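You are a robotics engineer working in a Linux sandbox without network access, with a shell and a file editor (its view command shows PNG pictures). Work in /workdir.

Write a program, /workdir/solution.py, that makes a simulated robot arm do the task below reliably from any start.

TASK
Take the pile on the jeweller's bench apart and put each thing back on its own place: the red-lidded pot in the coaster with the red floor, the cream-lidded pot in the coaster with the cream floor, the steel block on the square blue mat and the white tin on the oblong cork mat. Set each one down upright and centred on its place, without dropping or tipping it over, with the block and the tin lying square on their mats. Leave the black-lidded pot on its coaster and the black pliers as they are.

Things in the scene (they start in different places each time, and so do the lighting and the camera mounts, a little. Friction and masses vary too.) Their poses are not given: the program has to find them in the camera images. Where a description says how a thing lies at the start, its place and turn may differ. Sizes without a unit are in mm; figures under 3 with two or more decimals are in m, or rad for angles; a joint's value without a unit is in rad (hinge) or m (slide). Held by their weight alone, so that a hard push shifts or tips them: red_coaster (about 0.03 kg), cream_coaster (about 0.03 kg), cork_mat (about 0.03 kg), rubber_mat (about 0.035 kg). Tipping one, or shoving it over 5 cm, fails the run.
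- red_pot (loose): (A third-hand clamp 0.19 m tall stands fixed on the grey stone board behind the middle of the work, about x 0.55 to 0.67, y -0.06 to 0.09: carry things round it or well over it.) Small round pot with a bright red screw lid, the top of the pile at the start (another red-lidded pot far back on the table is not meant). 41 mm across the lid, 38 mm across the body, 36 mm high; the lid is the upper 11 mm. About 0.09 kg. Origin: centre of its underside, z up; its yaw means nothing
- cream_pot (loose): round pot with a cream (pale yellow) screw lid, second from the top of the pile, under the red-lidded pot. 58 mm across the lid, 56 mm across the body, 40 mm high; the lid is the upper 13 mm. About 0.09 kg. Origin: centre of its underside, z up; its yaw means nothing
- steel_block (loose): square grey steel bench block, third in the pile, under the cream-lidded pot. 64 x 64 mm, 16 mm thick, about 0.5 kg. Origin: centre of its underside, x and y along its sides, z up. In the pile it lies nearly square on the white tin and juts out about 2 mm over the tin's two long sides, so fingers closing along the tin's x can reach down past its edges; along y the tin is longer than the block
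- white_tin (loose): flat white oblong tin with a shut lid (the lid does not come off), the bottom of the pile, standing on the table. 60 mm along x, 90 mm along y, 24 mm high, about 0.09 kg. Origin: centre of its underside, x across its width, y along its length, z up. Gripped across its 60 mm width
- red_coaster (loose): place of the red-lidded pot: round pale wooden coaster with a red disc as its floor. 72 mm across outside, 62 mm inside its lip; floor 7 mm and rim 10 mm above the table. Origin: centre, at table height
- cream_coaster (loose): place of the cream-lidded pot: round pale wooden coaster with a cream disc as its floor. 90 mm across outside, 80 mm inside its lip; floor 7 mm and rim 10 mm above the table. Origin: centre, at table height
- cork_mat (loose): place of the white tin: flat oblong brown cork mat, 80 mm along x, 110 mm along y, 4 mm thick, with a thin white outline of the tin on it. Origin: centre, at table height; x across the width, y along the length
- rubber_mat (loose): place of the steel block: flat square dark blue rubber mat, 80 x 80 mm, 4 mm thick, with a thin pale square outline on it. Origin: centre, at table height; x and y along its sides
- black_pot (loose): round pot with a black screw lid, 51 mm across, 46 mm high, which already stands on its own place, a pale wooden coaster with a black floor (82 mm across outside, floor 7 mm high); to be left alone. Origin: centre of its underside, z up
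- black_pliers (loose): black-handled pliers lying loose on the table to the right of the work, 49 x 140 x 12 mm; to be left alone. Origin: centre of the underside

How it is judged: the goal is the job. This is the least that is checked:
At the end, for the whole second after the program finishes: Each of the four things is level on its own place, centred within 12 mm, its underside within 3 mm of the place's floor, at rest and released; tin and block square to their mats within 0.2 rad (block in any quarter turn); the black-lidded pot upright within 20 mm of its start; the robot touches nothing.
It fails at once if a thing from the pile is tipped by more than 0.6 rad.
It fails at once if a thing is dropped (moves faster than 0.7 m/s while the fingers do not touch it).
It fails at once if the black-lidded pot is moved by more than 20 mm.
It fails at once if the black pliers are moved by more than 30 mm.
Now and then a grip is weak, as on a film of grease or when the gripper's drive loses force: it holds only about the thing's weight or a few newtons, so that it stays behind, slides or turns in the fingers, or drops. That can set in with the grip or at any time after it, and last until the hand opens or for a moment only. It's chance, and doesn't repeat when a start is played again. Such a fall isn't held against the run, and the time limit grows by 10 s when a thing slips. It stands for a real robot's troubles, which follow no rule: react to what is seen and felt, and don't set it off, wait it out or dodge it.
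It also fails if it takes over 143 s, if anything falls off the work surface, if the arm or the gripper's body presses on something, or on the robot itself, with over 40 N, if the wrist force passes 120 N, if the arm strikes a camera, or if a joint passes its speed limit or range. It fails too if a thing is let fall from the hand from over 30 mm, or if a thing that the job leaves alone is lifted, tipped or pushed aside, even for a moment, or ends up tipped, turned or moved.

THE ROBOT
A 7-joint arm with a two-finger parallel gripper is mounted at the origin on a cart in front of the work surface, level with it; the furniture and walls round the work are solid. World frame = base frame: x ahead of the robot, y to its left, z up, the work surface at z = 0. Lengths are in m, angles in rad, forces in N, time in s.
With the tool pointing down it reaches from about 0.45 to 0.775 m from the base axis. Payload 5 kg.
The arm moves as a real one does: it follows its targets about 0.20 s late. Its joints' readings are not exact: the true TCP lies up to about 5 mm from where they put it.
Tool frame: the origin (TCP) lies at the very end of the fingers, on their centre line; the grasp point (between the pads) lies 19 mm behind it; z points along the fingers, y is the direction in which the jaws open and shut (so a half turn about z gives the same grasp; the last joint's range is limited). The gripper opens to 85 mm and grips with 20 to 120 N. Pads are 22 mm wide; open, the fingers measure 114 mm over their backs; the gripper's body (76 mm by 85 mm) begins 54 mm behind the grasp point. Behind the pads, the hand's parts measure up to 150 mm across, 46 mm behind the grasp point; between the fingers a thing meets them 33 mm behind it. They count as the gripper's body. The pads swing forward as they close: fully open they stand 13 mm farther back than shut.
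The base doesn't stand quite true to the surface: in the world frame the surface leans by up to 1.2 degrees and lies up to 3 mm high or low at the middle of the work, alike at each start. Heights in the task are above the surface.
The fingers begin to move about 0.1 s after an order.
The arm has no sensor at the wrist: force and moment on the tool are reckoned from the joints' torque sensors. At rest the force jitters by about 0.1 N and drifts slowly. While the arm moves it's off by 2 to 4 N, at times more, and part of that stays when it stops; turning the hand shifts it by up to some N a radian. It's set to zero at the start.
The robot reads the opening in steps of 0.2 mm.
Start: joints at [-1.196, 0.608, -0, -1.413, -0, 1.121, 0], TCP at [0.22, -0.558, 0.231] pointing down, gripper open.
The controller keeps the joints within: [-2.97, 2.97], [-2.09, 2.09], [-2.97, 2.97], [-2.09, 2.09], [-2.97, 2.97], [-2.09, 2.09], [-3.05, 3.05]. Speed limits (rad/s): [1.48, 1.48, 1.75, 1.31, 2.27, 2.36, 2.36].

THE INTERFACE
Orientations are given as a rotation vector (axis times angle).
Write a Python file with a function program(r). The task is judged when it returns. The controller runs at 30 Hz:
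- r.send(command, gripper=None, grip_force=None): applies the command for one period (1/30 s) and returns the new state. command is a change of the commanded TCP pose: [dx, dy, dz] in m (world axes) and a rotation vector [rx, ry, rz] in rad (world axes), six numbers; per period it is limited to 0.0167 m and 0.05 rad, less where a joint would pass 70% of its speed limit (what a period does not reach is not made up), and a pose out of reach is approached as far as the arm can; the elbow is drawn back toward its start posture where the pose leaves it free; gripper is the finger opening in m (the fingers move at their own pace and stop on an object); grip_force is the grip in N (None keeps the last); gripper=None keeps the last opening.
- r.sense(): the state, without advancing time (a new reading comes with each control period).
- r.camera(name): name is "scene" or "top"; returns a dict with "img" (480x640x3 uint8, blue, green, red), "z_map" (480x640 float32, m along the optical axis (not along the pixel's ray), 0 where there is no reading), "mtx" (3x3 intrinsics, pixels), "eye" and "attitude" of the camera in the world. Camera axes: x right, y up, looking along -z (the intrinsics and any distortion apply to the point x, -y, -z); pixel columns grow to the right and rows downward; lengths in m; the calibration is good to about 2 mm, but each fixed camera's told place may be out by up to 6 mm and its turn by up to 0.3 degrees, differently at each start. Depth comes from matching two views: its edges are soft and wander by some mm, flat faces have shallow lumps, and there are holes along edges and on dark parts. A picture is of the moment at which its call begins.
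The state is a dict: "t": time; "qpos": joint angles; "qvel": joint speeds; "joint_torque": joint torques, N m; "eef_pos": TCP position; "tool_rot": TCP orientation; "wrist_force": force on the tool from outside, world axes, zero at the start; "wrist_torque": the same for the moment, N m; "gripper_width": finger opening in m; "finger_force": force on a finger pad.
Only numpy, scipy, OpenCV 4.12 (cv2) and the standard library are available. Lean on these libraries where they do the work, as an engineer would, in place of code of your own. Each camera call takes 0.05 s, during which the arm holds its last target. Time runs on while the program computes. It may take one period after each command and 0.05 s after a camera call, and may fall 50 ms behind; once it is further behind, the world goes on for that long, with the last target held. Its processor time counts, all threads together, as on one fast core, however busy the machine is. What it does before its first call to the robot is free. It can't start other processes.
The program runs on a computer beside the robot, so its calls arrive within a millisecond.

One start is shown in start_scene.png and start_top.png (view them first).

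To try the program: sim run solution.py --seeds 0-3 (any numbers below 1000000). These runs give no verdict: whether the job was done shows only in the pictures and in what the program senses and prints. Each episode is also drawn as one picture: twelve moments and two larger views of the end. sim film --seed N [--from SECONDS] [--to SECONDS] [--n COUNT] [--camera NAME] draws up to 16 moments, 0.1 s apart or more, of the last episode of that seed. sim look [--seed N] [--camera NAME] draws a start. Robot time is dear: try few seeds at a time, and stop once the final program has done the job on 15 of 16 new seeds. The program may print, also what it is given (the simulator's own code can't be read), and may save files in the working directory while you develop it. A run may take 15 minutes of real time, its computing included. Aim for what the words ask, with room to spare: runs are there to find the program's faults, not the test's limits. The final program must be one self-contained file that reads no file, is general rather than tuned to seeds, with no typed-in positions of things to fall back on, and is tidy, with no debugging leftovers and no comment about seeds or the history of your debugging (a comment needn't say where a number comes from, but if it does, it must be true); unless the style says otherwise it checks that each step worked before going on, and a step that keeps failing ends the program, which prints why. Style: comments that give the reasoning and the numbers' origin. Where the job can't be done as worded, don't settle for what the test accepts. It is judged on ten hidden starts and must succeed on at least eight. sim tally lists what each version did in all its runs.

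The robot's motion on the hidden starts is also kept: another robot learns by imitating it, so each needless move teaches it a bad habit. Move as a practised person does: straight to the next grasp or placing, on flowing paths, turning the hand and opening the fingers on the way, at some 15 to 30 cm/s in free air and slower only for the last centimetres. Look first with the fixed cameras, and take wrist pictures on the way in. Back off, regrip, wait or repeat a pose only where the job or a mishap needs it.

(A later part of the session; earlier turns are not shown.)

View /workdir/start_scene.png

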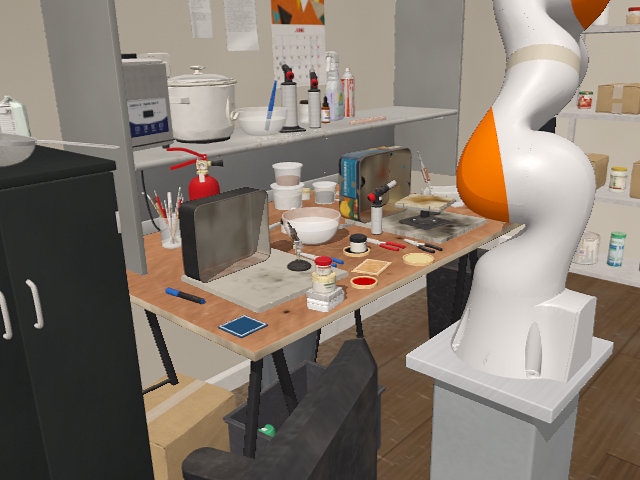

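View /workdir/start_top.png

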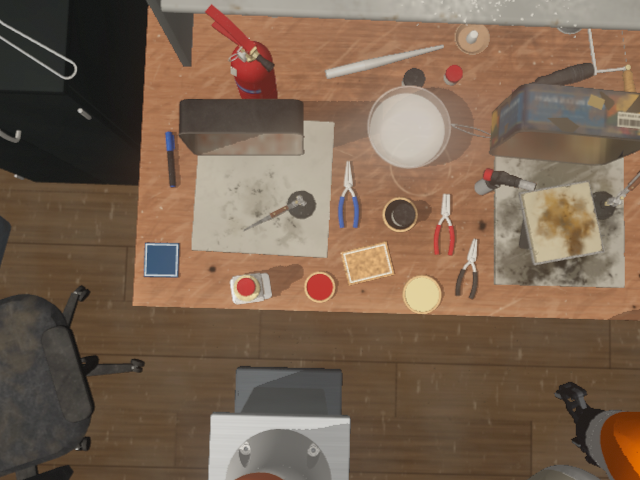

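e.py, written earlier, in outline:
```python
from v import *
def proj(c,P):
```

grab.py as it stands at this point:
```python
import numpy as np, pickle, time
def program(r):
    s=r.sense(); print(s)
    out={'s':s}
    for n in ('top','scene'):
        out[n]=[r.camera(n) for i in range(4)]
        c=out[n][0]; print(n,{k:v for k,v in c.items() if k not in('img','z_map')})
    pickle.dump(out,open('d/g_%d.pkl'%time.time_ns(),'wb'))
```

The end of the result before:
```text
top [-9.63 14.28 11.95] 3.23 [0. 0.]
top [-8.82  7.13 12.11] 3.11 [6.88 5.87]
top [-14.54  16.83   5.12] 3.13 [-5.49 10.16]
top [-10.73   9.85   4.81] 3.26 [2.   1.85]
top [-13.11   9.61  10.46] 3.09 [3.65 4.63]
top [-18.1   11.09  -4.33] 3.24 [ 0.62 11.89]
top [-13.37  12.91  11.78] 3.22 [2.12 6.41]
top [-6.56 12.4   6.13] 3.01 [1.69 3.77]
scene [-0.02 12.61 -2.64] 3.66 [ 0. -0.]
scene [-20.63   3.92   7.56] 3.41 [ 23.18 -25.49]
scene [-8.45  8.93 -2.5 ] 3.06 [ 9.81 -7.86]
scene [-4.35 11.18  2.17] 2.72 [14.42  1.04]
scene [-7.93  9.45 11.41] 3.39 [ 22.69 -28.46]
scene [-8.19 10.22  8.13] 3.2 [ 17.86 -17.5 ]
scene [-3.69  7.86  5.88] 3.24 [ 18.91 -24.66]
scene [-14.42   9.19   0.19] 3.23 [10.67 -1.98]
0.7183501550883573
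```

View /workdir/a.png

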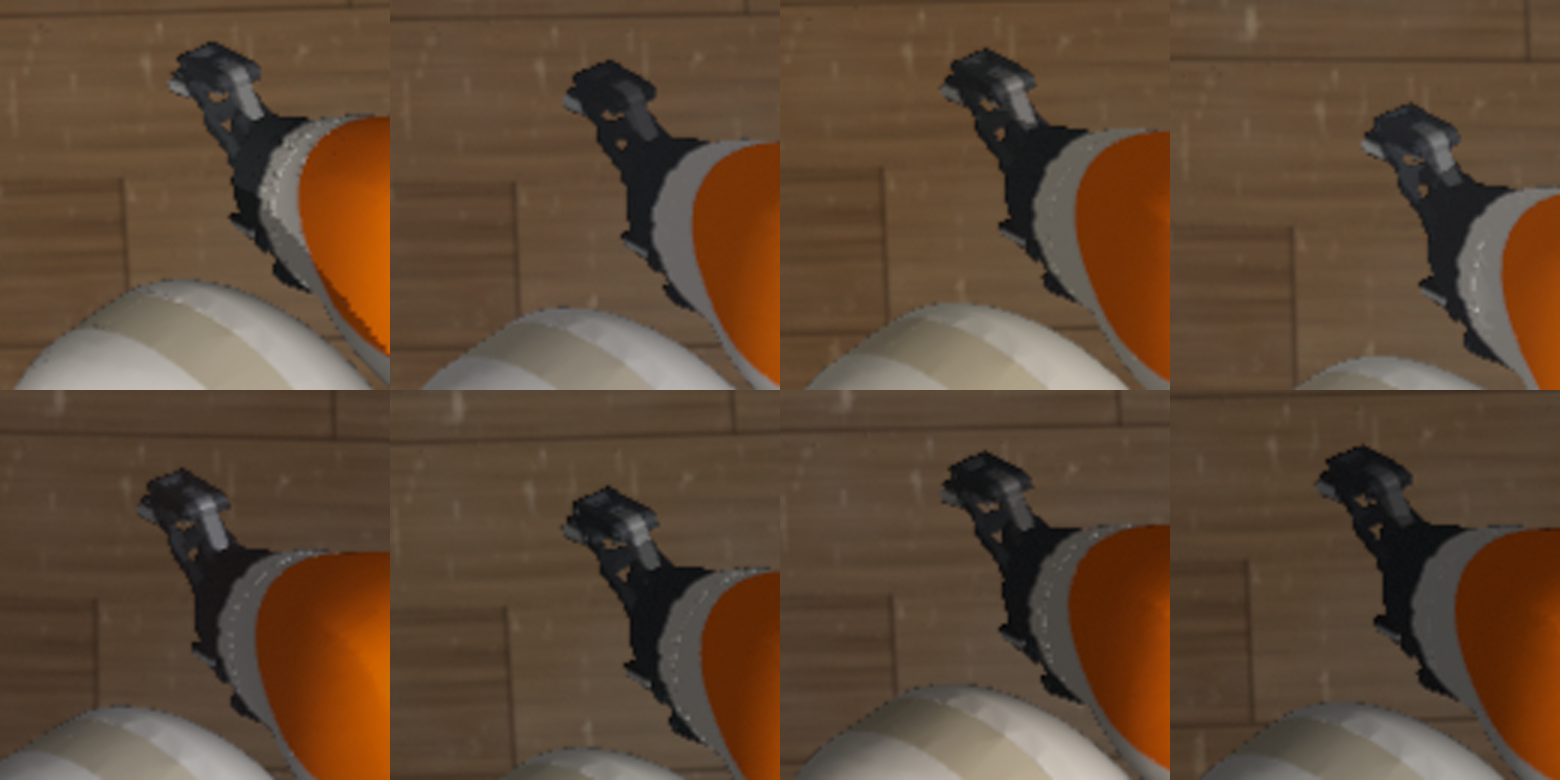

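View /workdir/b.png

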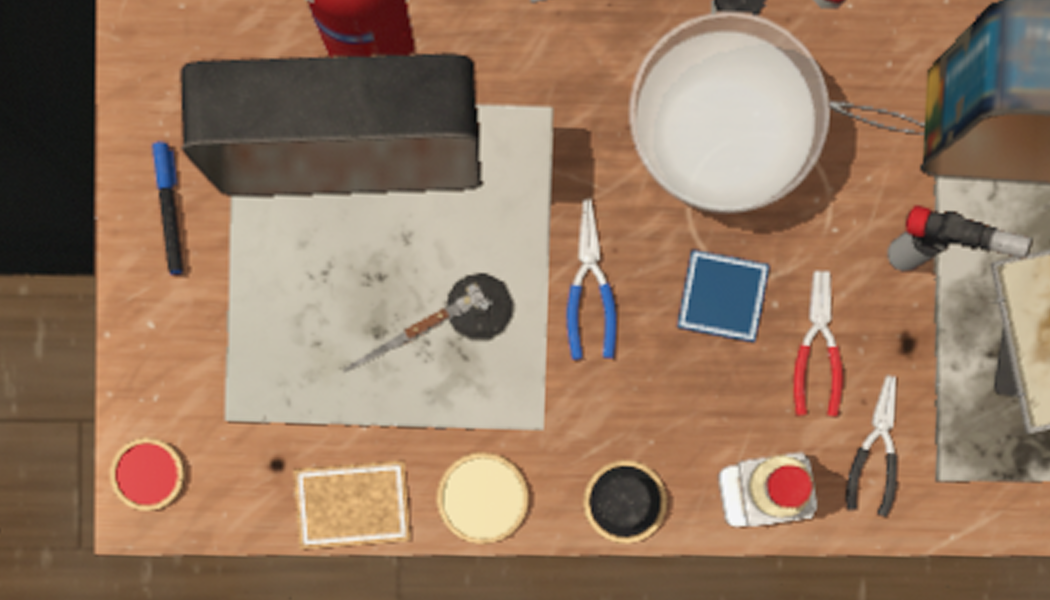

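```bash
cd /workdir; cat > probe.py <<'E'
import numpy as np, pickle, time
from scipy.spatial.transform import Rotation as R
def down(y): return R.from_euler('z',y)*R.from_euler('x',np.pi)
def program(r):
    s=r.sense(); log=[]; pics=[]
    P=s['eef_pos'].copy(); M=R.from_rotvec(s['tool_rot']).as_matrix(); Y=np.arctan2(M[1,0],M[0,0])
    def pic(tag):
        for n in('top','scene'):
            s=r.sense(); pics.append((tag,n,s,r.camera(n)))
    def step(d,dy=0,**k):
        nonlocal P,Y
        P=P+d;Y+=dy;s=r.send([*d,0,0,dy],**k);log.append((P.copy(),Y,s));return s
    def go(p,y,v=.25,mid=False,**k):
        d=np.array(p)-P;dy=y-Y;n=int(30*1.57*max(np.linalg.norm(d)/v,abs(dy)/1.1,.2))+1
        u=np.diff((1-np.cos(np.linspace(0,np.pi,n+1)))/2)
        for i,a in enumerate(u):
            step(d*a,dy*a,**k)
            if mid and i==n//2: pic('mid')
        for i in range(14): step(np.zeros(3))
    pic('bg')
    go([.42,-.42,.2],-.8,mid=True);pic('a')
    for y in(0,-.8,-1.57,-2.3): go([.46,-.3,.16],y);pic('b')
    go([.46,.0,.16],-1.57,mid=True);pic('c')
    for y in(-2.3,-1.57,-.8,0,.8): go([.46,.3,.16],y);pic('d')
    for w in(.064,.041,0): go([.46,.3,.16],-.8,gripper=w);pic('w')
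    for p in([.57,.31],[.53,.36]):
        go([*p,.16 if p[0]>.55 else .03],-.8); go([*p,.025],-.8); f0=r.sense()['wrist_force'][2]
        for i in range(150):
            s=step(np.array([0,0,-.0003]))
            if s['wrist_force'][2]-f0>8:break
        print(s['eef_pos'],P,s['wrist_force'])
        for i in range(10): s=step(np.zeros(3))
        print(s['eef_pos'],P,s['wrist_force']);pic('t')
        go([*p,.03],-.8)
    pickle.dump((log,pics),open('d/p_%d.pkl'%time.time_ns(),'wb'))
E
time sim run probe.py --seeds 0-1; ls pics
```

```text
seed 0: stopped at 36.67 s: the program stopped with an error, or used up its computing time (36.67 s)
  peaks (forces smoothed over 0.04 s; joint_speed as a share of its limit): {'wrist_N': 57.36, 'joint_speed': 0.55}
  printed:
    Traceback (most recent call last):
      File "/workdir/probe.py", line 35, in program
        pickle.dump((log,pics),open('d/p_%d.pkl'%time.time_ns(),'wb'))
        ~~~~~~~~~~~^^^^^^^^^^^^^^^^^^^^^^^^^^^^^^^^^^^^^^^^^^^^^^^^^^^
    OSError: [Errno 27] File too large
    [0.5700422  0.31003849 0.00684868] [0.57   0.31   0.0049] [-7.87006921 -1.43993552 16.66564265]
    [0.57017961 0.31012097 0.00650628] [0.57   0.31   0.0049] [-18.98833576  -7.38031959  53.17395317]
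    [0.53007102 0.3600505  0.0071616 ] [0.53   0.36   0.0052] [-5.93628092 -1.34190771 12.0069768 ]
    [0.53026982 0.36017083 0.00623393] [0.53   0.36   0.0052] [-10.77779841  -4.44935295  31.82378905]
seed 1: stopped at 36.67 s: the program stopped with an error, or used up its computing time (36.67 s)
  peaks (forces smoothed over 0.04 s; joint_speed as a share of its limit): {'wrist_N': 57.18, 'joint_speed': 0.55}
  printed:
    Traceback (most recent call last):
      File "/workdir/probe.py", line 35, in program
        pickle.dump((log,pics),open('d/p_%d.pkl'%time.time_ns(),'wb'))
        ~~~~~~~~~~~^^^^^^^^^^^^^^^^^^^^^^^^^^^^^^^^^^^^^^^^^^^^^^^^^^^
    OSError: [Errno 27] File too large
    [0.57004366 0.31003245 0.0068463 ] [0.57   0.31   0.0049] [-1.73249319  0.92226569 16.74016692]
    [0.57018912 0.31012344 0.00651439] [0.57   0.31   0.0049] [-12.75769818  -4.75531276  53.14149554]
    [0.53007545 0.36004094 0.0071659 ] [0.53   0.36   0.0052] [-0.96073748  0.72311121 12.75958895]
    [0.53026913 0.3601737  0.00624738] [0.53   0.36   0.0052] [-5.55885509 -2.10433996 32.45699914]
seed 0 drawn, picture: /workdir/pics/film_10_0.png
seed 1 drawn, picture: /workdir/pics/film_10_1.png
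2 run
film_10_0.png
film_10_1.png

real	2m26.570s
user	0m0.067s
sys	0m0.004s
```

```bash
cd /workdir; ls -la d | tail -3; rm d/p_*; python3 - <<'E'
s=open('probe.py').read()
s=s.replace("pics.append((tag,n,s,r.camera(n)))","c=r.camera(n); c['z_map']=c['z_map'] if tag=='bg' else None; pics.append((tag,n,s,c))")
s=s.replace("for p in([.57,.31],[.53,.36]):","for p in([.55,.33],):").replace("go([*p,.025],-.8)","go([*p,.012],-.8)").replace(">8:break",">3:break").replace("        print(s['eef_pos'],P,s['wrist_force'])\n","        print(s['eef_pos'],P,s['wrist_force']);step(s['eef_pos']-P)\n")
s=s.replace("    pickle.dump((log,pics),open('d/p_%d.pkl'%time.time_ns(),'wb'))","""    T=time.time_ns();pickle.dump(log,open('d/p_%d.pkl'%T,'wb'))
    for i,p in enumerate(pics): pickle.dump(p,open('d/q_%d_%02d.pkl'%(T,i),'wb'))""")
open('probe.py','w').write(s)
E
time sim run probe.py --seeds 1-1; ls d | wc -l
```

```text
-rw-r--r-- 1 agent agent 17206624 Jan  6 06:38 g_1799217496009803662.pkl
-rw-r--r-- 1 agent agent 67108864 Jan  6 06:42 p_1799217767022860875.pkl
-rw-r--r-- 1 agent agent 67108864 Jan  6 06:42 p_1799217773637684036.pkl
seed 1: ran (31.17 s)
  peaks (forces smoothed over 0.04 s; joint_speed as a share of its limit): {'wrist_N': 24.13, 'joint_speed': 0.44}
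  printed:
    [0.55003258 0.33002855 0.0072551 ] [0.55   0.33   0.0054] [-0.31673331  0.27378186 13.56221698]
    [0.55000759 0.33001325 0.00734861] [0.55003258 0.33002855 0.0072551 ] [0.07264688 0.50390205 6.24628408]
seed 1 drawn, picture: /workdir/pics/film_11_1.png
1 run
45

real	1m38.020s
user	0m0.066s
sys	0m0.023s
```

```bash
cd /workdir; cat > f.py <<'E'
from e import *
Q=[pickle.load(open(f,'rb')) for f in sorted(glob.glob('d/q_*.pkl'))]
if __name__=='__main__':
  for n,fn in(('top','a.png'),('scene','b.png')):
    a=[]
    for tag,m,s,c in Q:
        if m!=n: continue
        uv=proj(c,s['eef_pos']);h=50;oy=25 if n=='scene' else 0
        im=cv2.getRectSubPix(c['img'],(2*h,2*h),(round(uv[0]),round(uv[1])-oy));im=cv2.resize(im,None,fx=4,fy=4,interpolation=cv2.INTER_CUBIC)
        cv2.circle(im,(200,200+oy*4),3,(0,255,0),-1);cv2.putText(im,tag,(5,20),0,.7,(0,255,0),2);a.append(im)
    while len(a)%5:a.append(a[0]*0)
    cv2.imwrite(fn,np.vstack([np.hstack(a[i:i+5]) for i in range(0,len(a),5)]))
  log=pickle.load(open(glob.glob('d/p_*')[0],'rb'))
  for i in list(range(0,70,3))+list(range(len(log)-60,len(log)-15)):
    P,Y,s=log[i];print(i,round(s['t'],2),P*1000,s['eef_pos']*1000,s['wrist_force'],s['gripper_width'])
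  w=[(round(s['t'],2),round(s['gripper_width']*1000,1),round(s['finger_force'],1)) for P,Y,s in log]
  print([b for a,b in zip(w,w[1:]) if a[1]!=b[1]])
E
python3 f.py
```

View /workdir/a.png

View /workdir/b.png

```text
0 0.13 [ 219.87 -558.18  231.28] [ 219.65 -558.33  231.32] [-0.01  0.01 -0.05] 0.085434
3 0.23 [ 223.21 -555.88  230.76] [ 219.82 -558.25  231.3 ] [-0.33 -0.3  -0.02] 0.085434
6 0.33 [ 230.41 -550.9   229.63] [ 221.27 -557.21  231.05] [-0.47 -0.02  0.2 ] 0.085434
9 0.43 [ 241.2  -543.45  227.95] [ 225.5  -554.31  230.39] [-0.91  0.42  0.07] 0.085434
12 0.53 [ 255.15 -533.82  225.77] [ 233.06 -549.15  229.2 ] [-1.01 -0.11  0.51] 0.085434
15 0.63 [ 271.68 -522.41  223.18] [ 243.94 -541.77  227.52] [0.18 0.01 0.2 ] 0.085434
18 0.73 [ 290.14 -509.66  220.3 ] [ 257.78 -532.37  225.37] [-1.06  0.17 -0.6 ] 0.085434
21 0.83 [ 309.8  -496.09  217.23] [ 274.11 -521.24  222.82] [ 0.3   1.2  -0.15] 0.085434
24 1.03 [ 329.85 -482.24  214.09] [ 308.95 -497.31  217.45] [2.61 2.22 0.76] 0.085434
27 1.13 [ 349.5  -468.67  211.02] [ 320.   -489.45  215.66] [0.56 0.47 0.49] 0.085434
30 1.23 [ 367.97 -455.93  208.13] [ 334.47 -479.54  213.4 ] [0.38 1.41 0.82] 0.085434
33 1.33 [ 384.5  -444.51  205.55] [ 351.43 -467.92  210.75] [1.38 1.15 1.3 ] 0.085434
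36 1.43 [ 398.44 -434.88  203.37] [ 368.46 -456.18  208.1 ] [1.43 2.05 0.36] 0.085434
39 1.53 [ 409.23 -427.43  201.68] [ 384.08 -445.32  205.66] [2.21 2.47 0.42] 0.085434
42 1.63 [ 416.44 -422.46  200.56] [ 397.34 -436.06  203.59] [2.58 2.73 0.17] 0.085434
45 1.73 [ 419.78 -420.15  200.03] [ 407.55 -428.85  201.97] [2.48 2.72 0.16] 0.085434
48 1.83 [ 420. -420.  200.] [ 414.29 -424.06  200.9 ] [ 1.31  2.3  -0.35] 0.085434
51 1.93 [ 420. -420.  200.] [ 417.71 -421.63  200.37] [ 1.67  2.05 -0.  ] 0.085434
54 2.03 [ 420. -420.  200.] [ 419.1  -420.63  200.14] [1.58 2.29 0.48] 0.085434
57 2.13 [ 420. -420.  200.] [ 419.65 -420.24  200.05] [1.23 1.99 0.25] 0.085434
60 2.23 [ 420. -420.  200.] [ 419.87 -420.1   200.03] [1.25 1.88 0.09] 0.085434
63 2.43 [ 420.72 -417.84  199.28] [ 419.99 -419.99  200.  ] [1.   1.94 0.09] 0.085434
66 2.53 [ 422.83 -411.51  197.17] [ 420.34 -419.03  199.68] [0.78 1.69 0.05] 0.085434
69 2.63 [ 426.18 -401.46  193.82] [ 421.43 -415.59  198.48] [0.95 1.92 0.13] 0.085434
782 27.8 [550. 330.  12.] [549.99 329.99  12.28] [1.69 2.29 0.11] 0.0
783 27.83 [550. 330.  12.] [549.99 329.99  12.2 ] [1.75 2.27 0.14] 0.0
784 27.87 [550. 330.  12.] [550.   329.99  12.15] [1.66 2.34 0.1 ] 0.0
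785 27.9 [550.  330.   11.7] [549.99 329.99  12.1 ] [1.72 2.28 0.07] 0.0
786 27.93 [550.  330.   11.4] [550.   329.98  12.07] [1.74 2.4  0.17] 0.0
787 27.97 [550.  330.   11.1] [550.   330.    12.02] [1.72 2.39 0.19] 0.0
788 28.0 [550.  330.   10.8] [550.01 330.01  11.93] [1.71 2.29 0.39] 0.0
789 28.03 [550.  330.   10.5] [550.02 330.    11.8 ] [1.85 2.26 0.34] 0.0
790 28.07 [550.  330.   10.2] [550.01 330.    11.62] [1.86 2.18 0.25] 0.0
791 28.1 [550.  330.    9.9] [550.01 330.01  11.41] [1.98 2.27 0.26] 0.0
792 28.13 [550.  330.    9.6] [550.02 329.99  11.18] [1.99 2.27 0.22] 0.0
793 28.17 [550.  330.    9.3] [550.01 329.99  10.93] [2.02 2.26 0.09] 0.0
794 28.2 [550. 330.   9.] [550.01 330.    10.67] [2.11 2.37 0.04] 0.0
795 28.23 [550.  330.    8.7] [550.   330.    10.39] [ 2.24  2.2  -0.19] 0.0
796 28.27 [550.  330.    8.4] [550.   330.01  10.11] [2.16 2.2  0.05] 0.0
797 28.3 [550.  330.    8.1] [550.   330.     9.83] [ 2.29  2.31 -0.09] 0.0
798 28.33 [550.  330.    7.8] [550.   329.99   9.54] [ 2.34  2.01 -0.11] 0.0
799 28.37 [550.  330.    7.5] [550.   330.     9.25] [ 2.44  2.02 -0.01] 0.0
800 28.4 [550.  330.    7.2] [550.   329.99   8.95] [ 2.51  1.94 -0.06] 0.0
801 28.43 [550.  330.    6.9] [550.   330.     8.66] [ 2.1   1.76 -0.09] 0.0
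802 28.47 [550.  330.    6.6] [550.   330.     8.37] [2.35 1.82 0.14] 0.0
803 28.5 [550.  330.    6.3] [550.   329.99   8.06] [2.25 1.82 0.14] 0.0
804 28.53 [550. 330.   6.] [550.   330.     7.77] [ 2.09  1.84 -0.02] 0.0
805 28.57 [550.  330.    5.7] [550.01 330.     7.47] [2.15 1.72 0.41] 0.0
806 28.6 [550.  330.    5.4] [550.03 330.03   7.26] [-0.32  0.27 13.56] 0.0
807 28.63 [550.03 330.03   7.26] [550.05 330.04   7.16] [-2.85 -1.02 21.52] 0.0
808 28.67 [550.03 330.03   7.26] [550.07 330.05   7.11] [-4.55 -2.13 26.94] 0.0
809 28.7 [550.03 330.03   7.26] [550.07 330.06   7.16] [-3.97 -1.87 22.93] 0.0
810 28.73 [550.03 330.03   7.26] [550.07 330.04   7.21] [-3.21 -1.31 18.57] 0.0
811 28.77 [550.03 330.03   7.26] [550.04 330.03   7.24] [-2.46 -1.02 15.37] 0.0
812 28.8 [550.03 330.03   7.26] [550.04 330.04   7.28] [-1.86 -0.6  12.73] 0.0
813 28.83 [550.03 330.03   7.26] [550.03 330.03   7.3 ] [-1.21 -0.22 10.53] 0.0
814 28.87 [550.03 330.03   7.26] [550.02 330.02   7.31] [-0.72  0.03  8.96] 0.0
815 28.9 [550.03 330.03   7.26] [550.02 330.02   7.34] [-0.37  0.38  7.78] 0.0
816 28.93 [550.03 330.03   7.26] [550.02 330.02   7.34] [-0.07  0.43  6.96] 0.0
817 28.97 [550.03 330.03   7.26] [550.01 330.01   7.35] [0.07 0.5  6.25] 0.0
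818 29.1 [550.03 330.03   7.81] [550.01 330.02   7.37] [0.4  0.85 5.03] 0.0
819 29.13 [550.03 330.03   9.43] [550.01 330.01   7.39] [0.58 0.91 4.58] 0.0
820 29.17 [550.03 330.02  11.94] [549.99 330.01   7.44] [1.42 1.42 1.53] -0.0
821 29.2 [550.02 330.02  15.11] [549.99 330.01   7.67] [ 2.36  1.86 -0.9 ] -0.0
822 29.23 [550.02 330.01  18.63] [549.97 329.98   8.25] [ 2.35  1.82 -1.29] 0.0
823 29.27 [550.01 330.01  22.14] [549.93 329.96   9.29] [ 2.17  1.99 -1.35] 0.0
824 29.3 [550.01 330.01  25.31] [549.92 329.96  10.84] [ 1.54  2.27 -1.31] 0.0
825 29.33 [550.   330.    27.83] [549.93 329.97  12.83] [ 1.39  1.7  -1.1 ] 0.0
826 29.37 [550.   330.    29.44] [549.95 329.98  15.15] [ 1.58  2.2  -0.6 ] 0.0
[(21.03, 82.0, 0.0), (21.07, 77.6, 0.0), (21.1, 73.3, 0.0), (21.13, 68.6, 0.0), (21.17, 64.7, 0.0), (21.2, 64.0, 0.0), (23.9, 60.6, 0.0), (23.93, 55.9, 0.0), (23.97, 50.8, 0.0), (24.0, 45.9, 0.0), (24.03, 41.8, 0.0), (24.07, 41.1, 0.0), (24.8, 37.4, 0.0), (24.83, 32.7, 0.0), (24.87, 27.7, 0.0), (24.9, 22.8, 0.0), (24.93, 17.7, 0.0), (24.97, 12.7, 0.0), (25.0, 7.7, 0.0), (25.03, 2.8, 0.0), (25.07, 0.3, 0.0), (25.1, 0.0, 0.0)]
```

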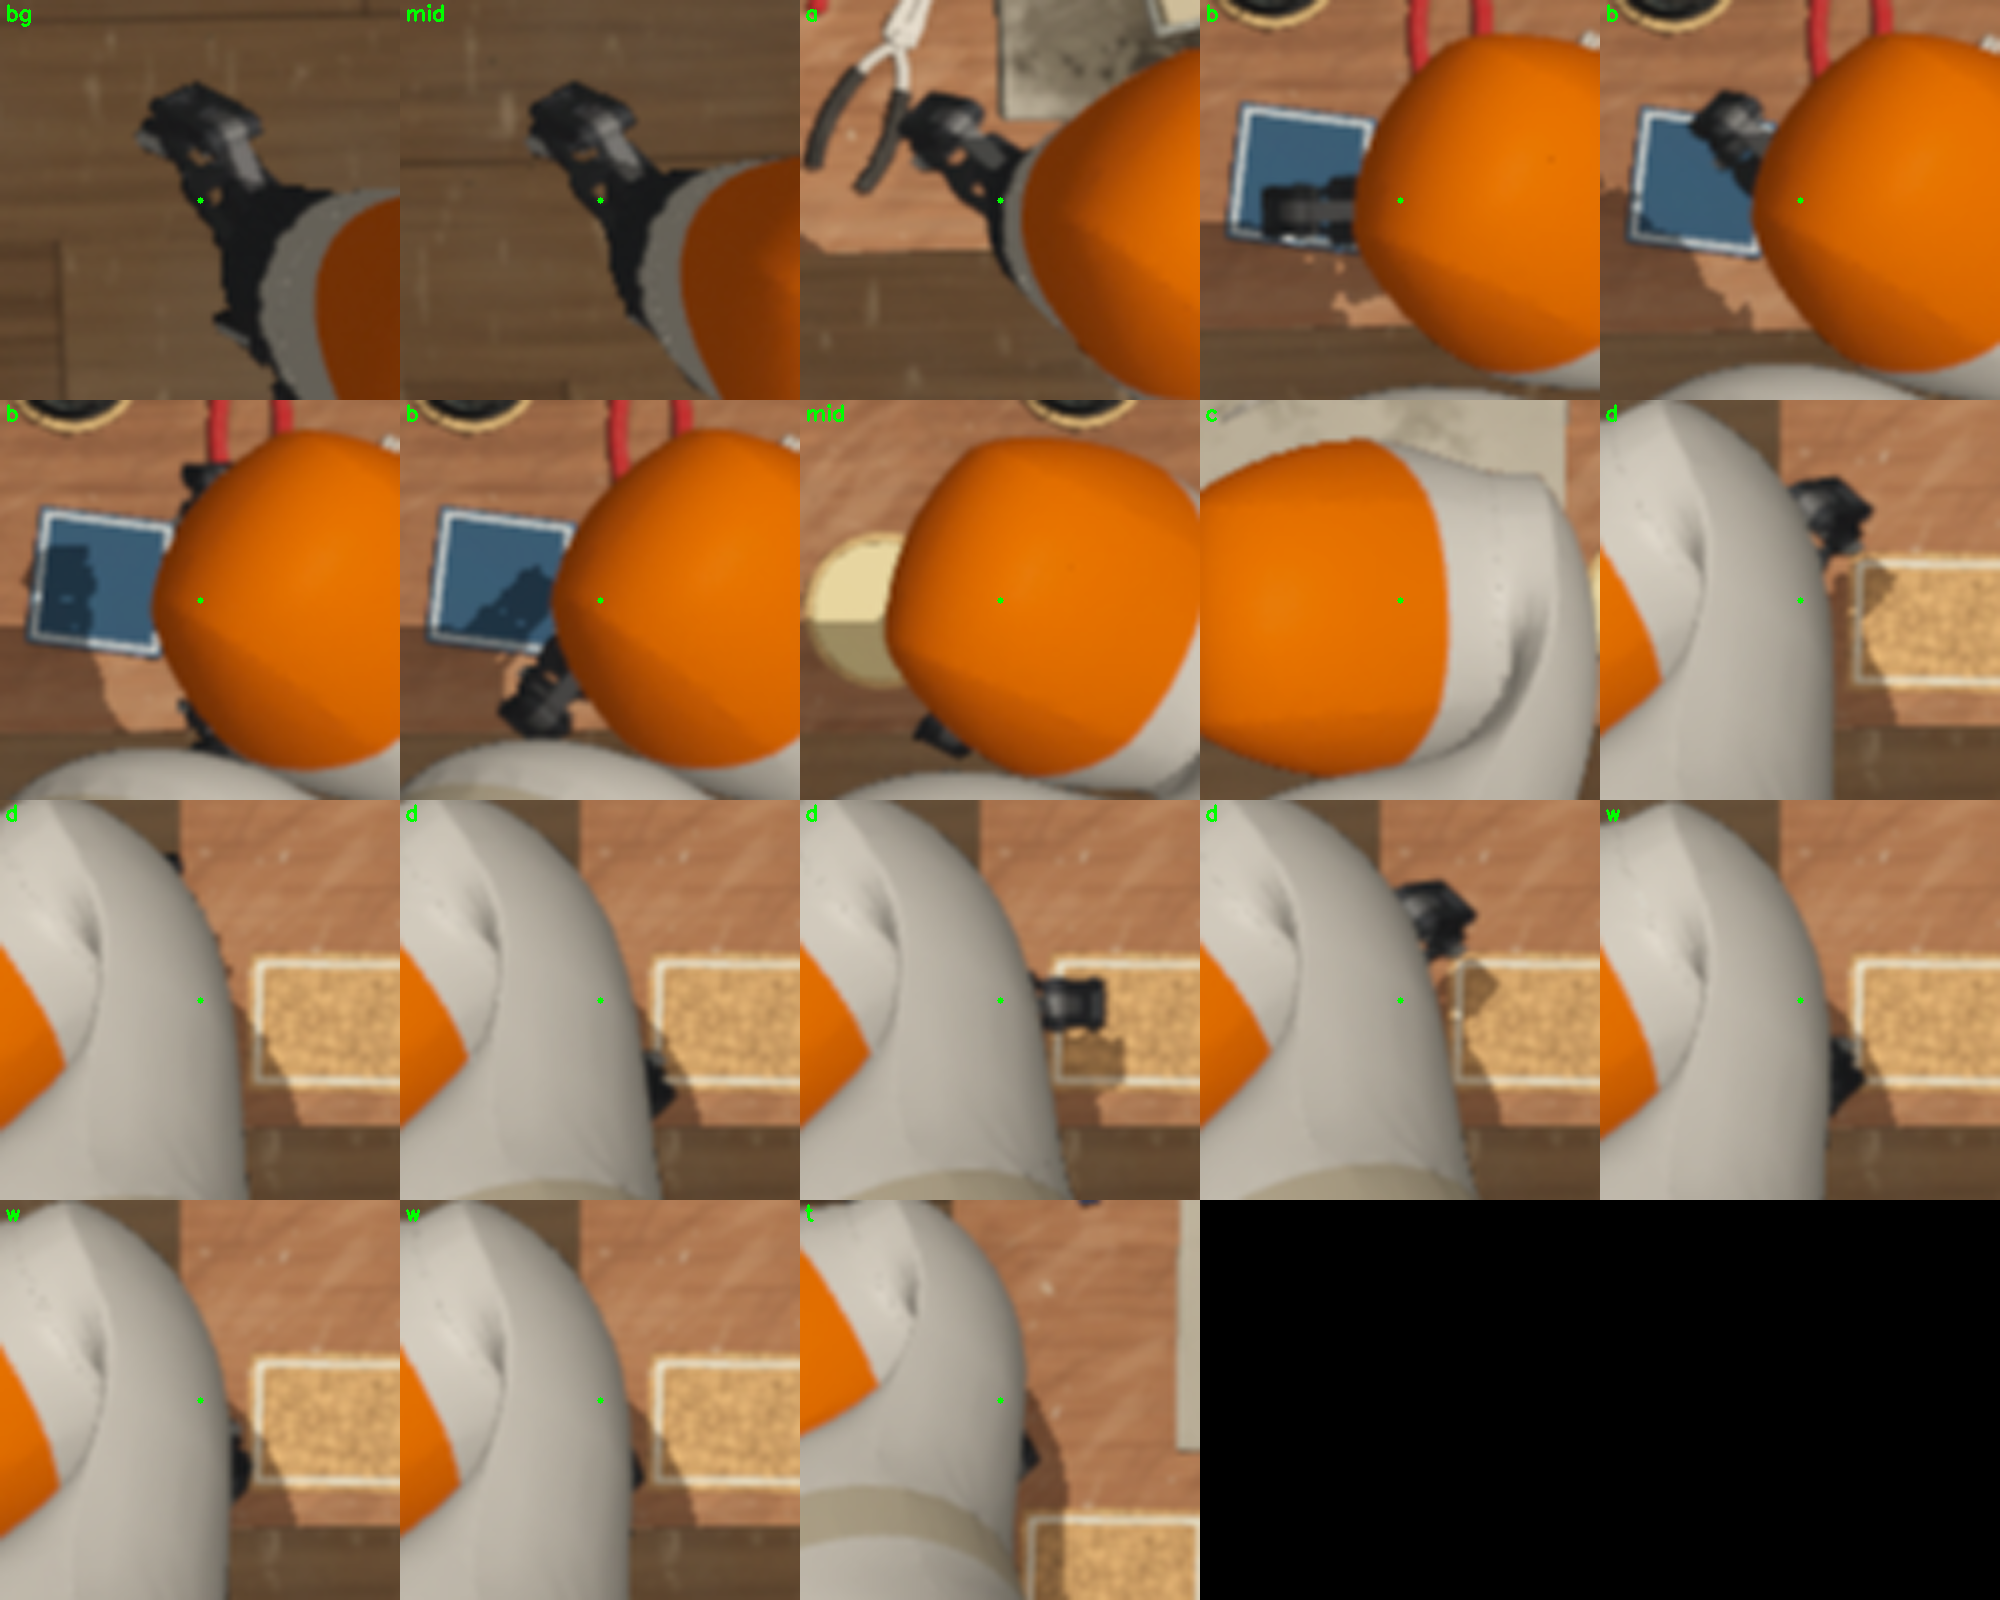

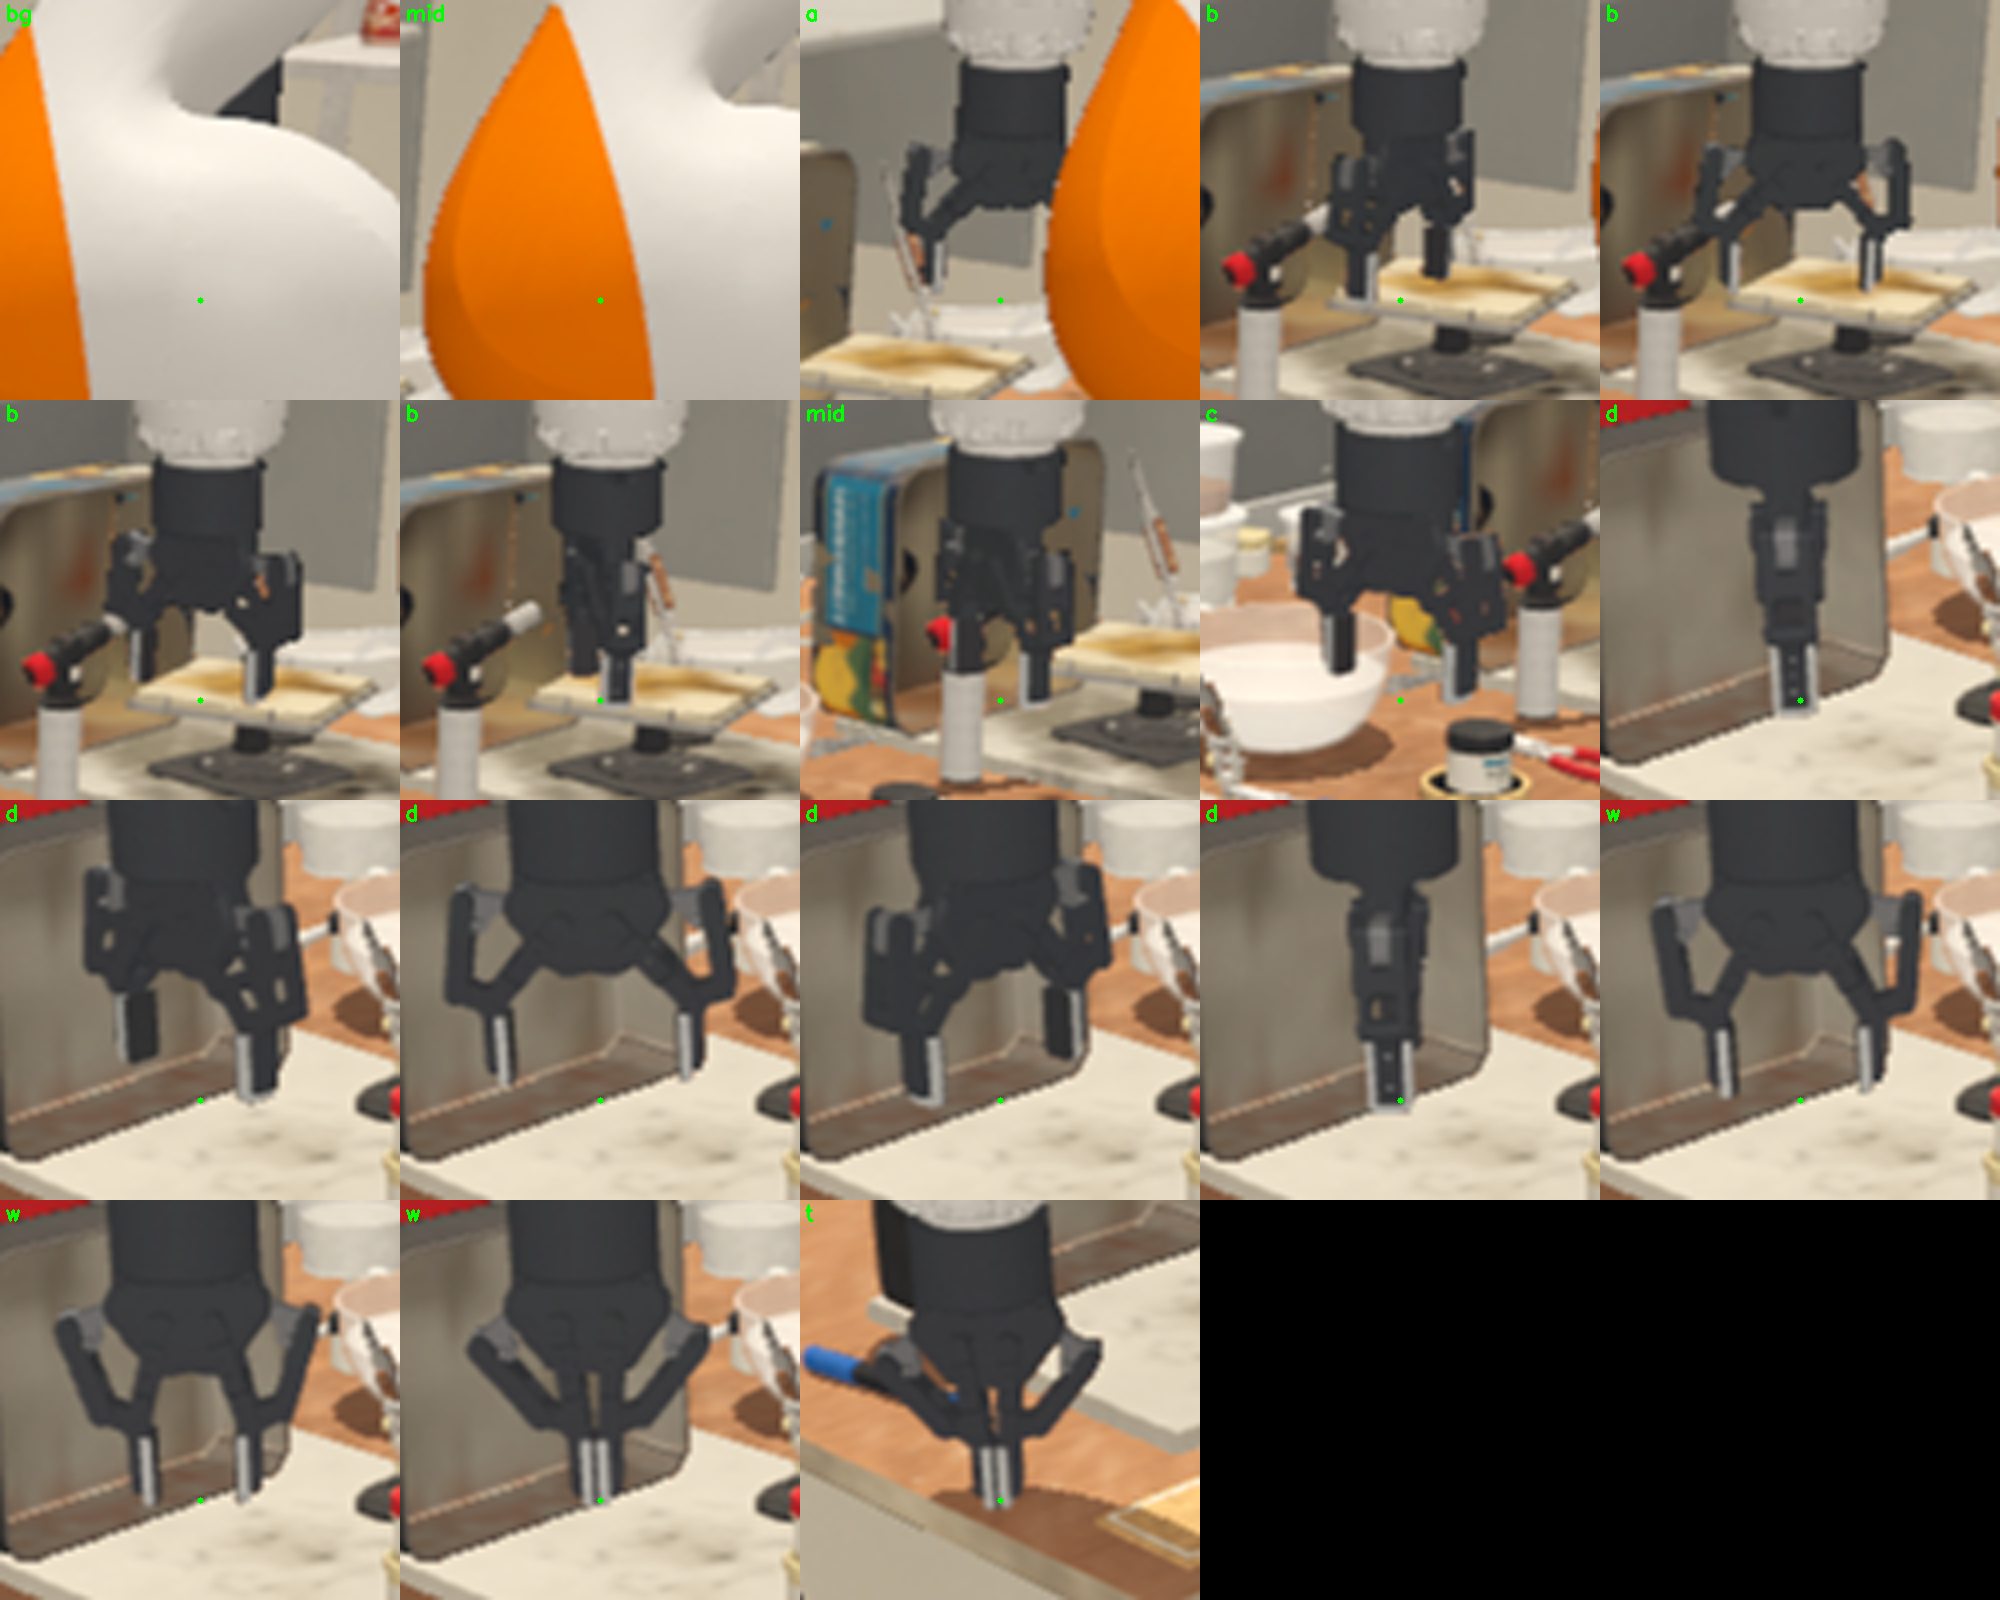

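```bash
cd /workdir; cat > grab.py <<'E'
import numpy as np, pickle, time
def program(r):
    out={'s':r.sense()}
    for n in ('top','scene'): out[n]=[r.camera(n)]
    pickle.dump(out,open('d/g_%d.pkl'%time.time_ns(),'wb'))
E
sim run grab.py --seeds 8-23 | tail -1; cat > g.py <<'E'
from e import *
a=[];b=[]
for d in D:
    c=d['top'][0];a.append(ortho(c,0.005,.38,.78,-.5,.45,.002))
    P=cloud(c);m=(c['z_map']>0)&(P[...,2]>.085)&(P[...,2]<.15)&(P[...,0]>.4)&(P[...,0]<.7)&(P[...,1]>-.38)&(P[...,1]<.42)&~((P[...,0]>.53)&(P[...,1]>-.1)&(P[...,1]<.2))
    p=np.median(P[m],0);b.append(cv2.resize(ortho(c,.04,p[0]-.065,p[0]+.065,p[1]-.065,p[1]+.065,.0005),(260,260)));print(p*1000)
cv2.imwrite('a.png',np.vstack([np.hstack(a[i:i+4]) for i in range(0,24,4)]))
cv2.imwrite('b.png',np.vstack([np.hstack(b[i:i+6]) for i in range(0,24,6)]))
P=np.concatenate([cloud(d['top'][0])[d['top'][0]['z_map']>0] for d in D]);m=(abs(P[:,1]+.28)<.03)
for x in np.arange(.68,.8,.01):print(round(x,2),np.percentile(P[m&(abs(P[:,0]-x)<.005),2],[10,50,90])*1000)
E
python3 g.py
```

View /workdir/a.png

View /workdir/b.png

```text
16 run
[ 462.26 -312.76  114.03]
[ 621.28 -242.46  107.18]
[446.02 139.35 106.62]
[444.08 -35.07 108.19]
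[ 640.04 -249.31  111.88]
[ 450.96 -307.1   102.26]
[ 628.19 -243.78  105.7 ]
[ 487.41 -178.87  107.85]
[ 447.54 -157.04  106.21]
[440.21 -54.15 104.37]
[481.01 239.96 101.69]
[ 561.36 -258.31  106.5 ]
[ 457.16 -196.78  105.46]
[439.42 -34.18 114.3 ]
[551.84 277.5  107.28]
[ 583.6  -272.87  103.32]
[481.52 281.95 104.02]
[433.07 -44.94 108.48]
[461.89 -37.02 107.93]
[ 489.18 -181.33  101.85]
[486.63 262.07 111.28]
[ 465.11 -314.7   107.04]
[ 537.8  -266.88  109.38]
[440.9   84.17 112.47]
0.68 [-10.82   0.22  10.28]
0.69 [-10.06   0.12   9.26]
0.7 [-9.93 -0.15  8.75]
0.71 [-8.91 -0.05  8.76]
0.72 [-5.86  6.43 50.08]
0.73 [ 3.   48.53 63.66]
0.74 [43.02 54.52 62.96]
0.75 [43.19 53.2  60.94]
0.76 [42.6  52.48 60.1 ]
0.77 [43.05 52.5  60.63]
0.78 [43.51 52.43 60.63]
0.79 [44.3  52.93 60.68]
```

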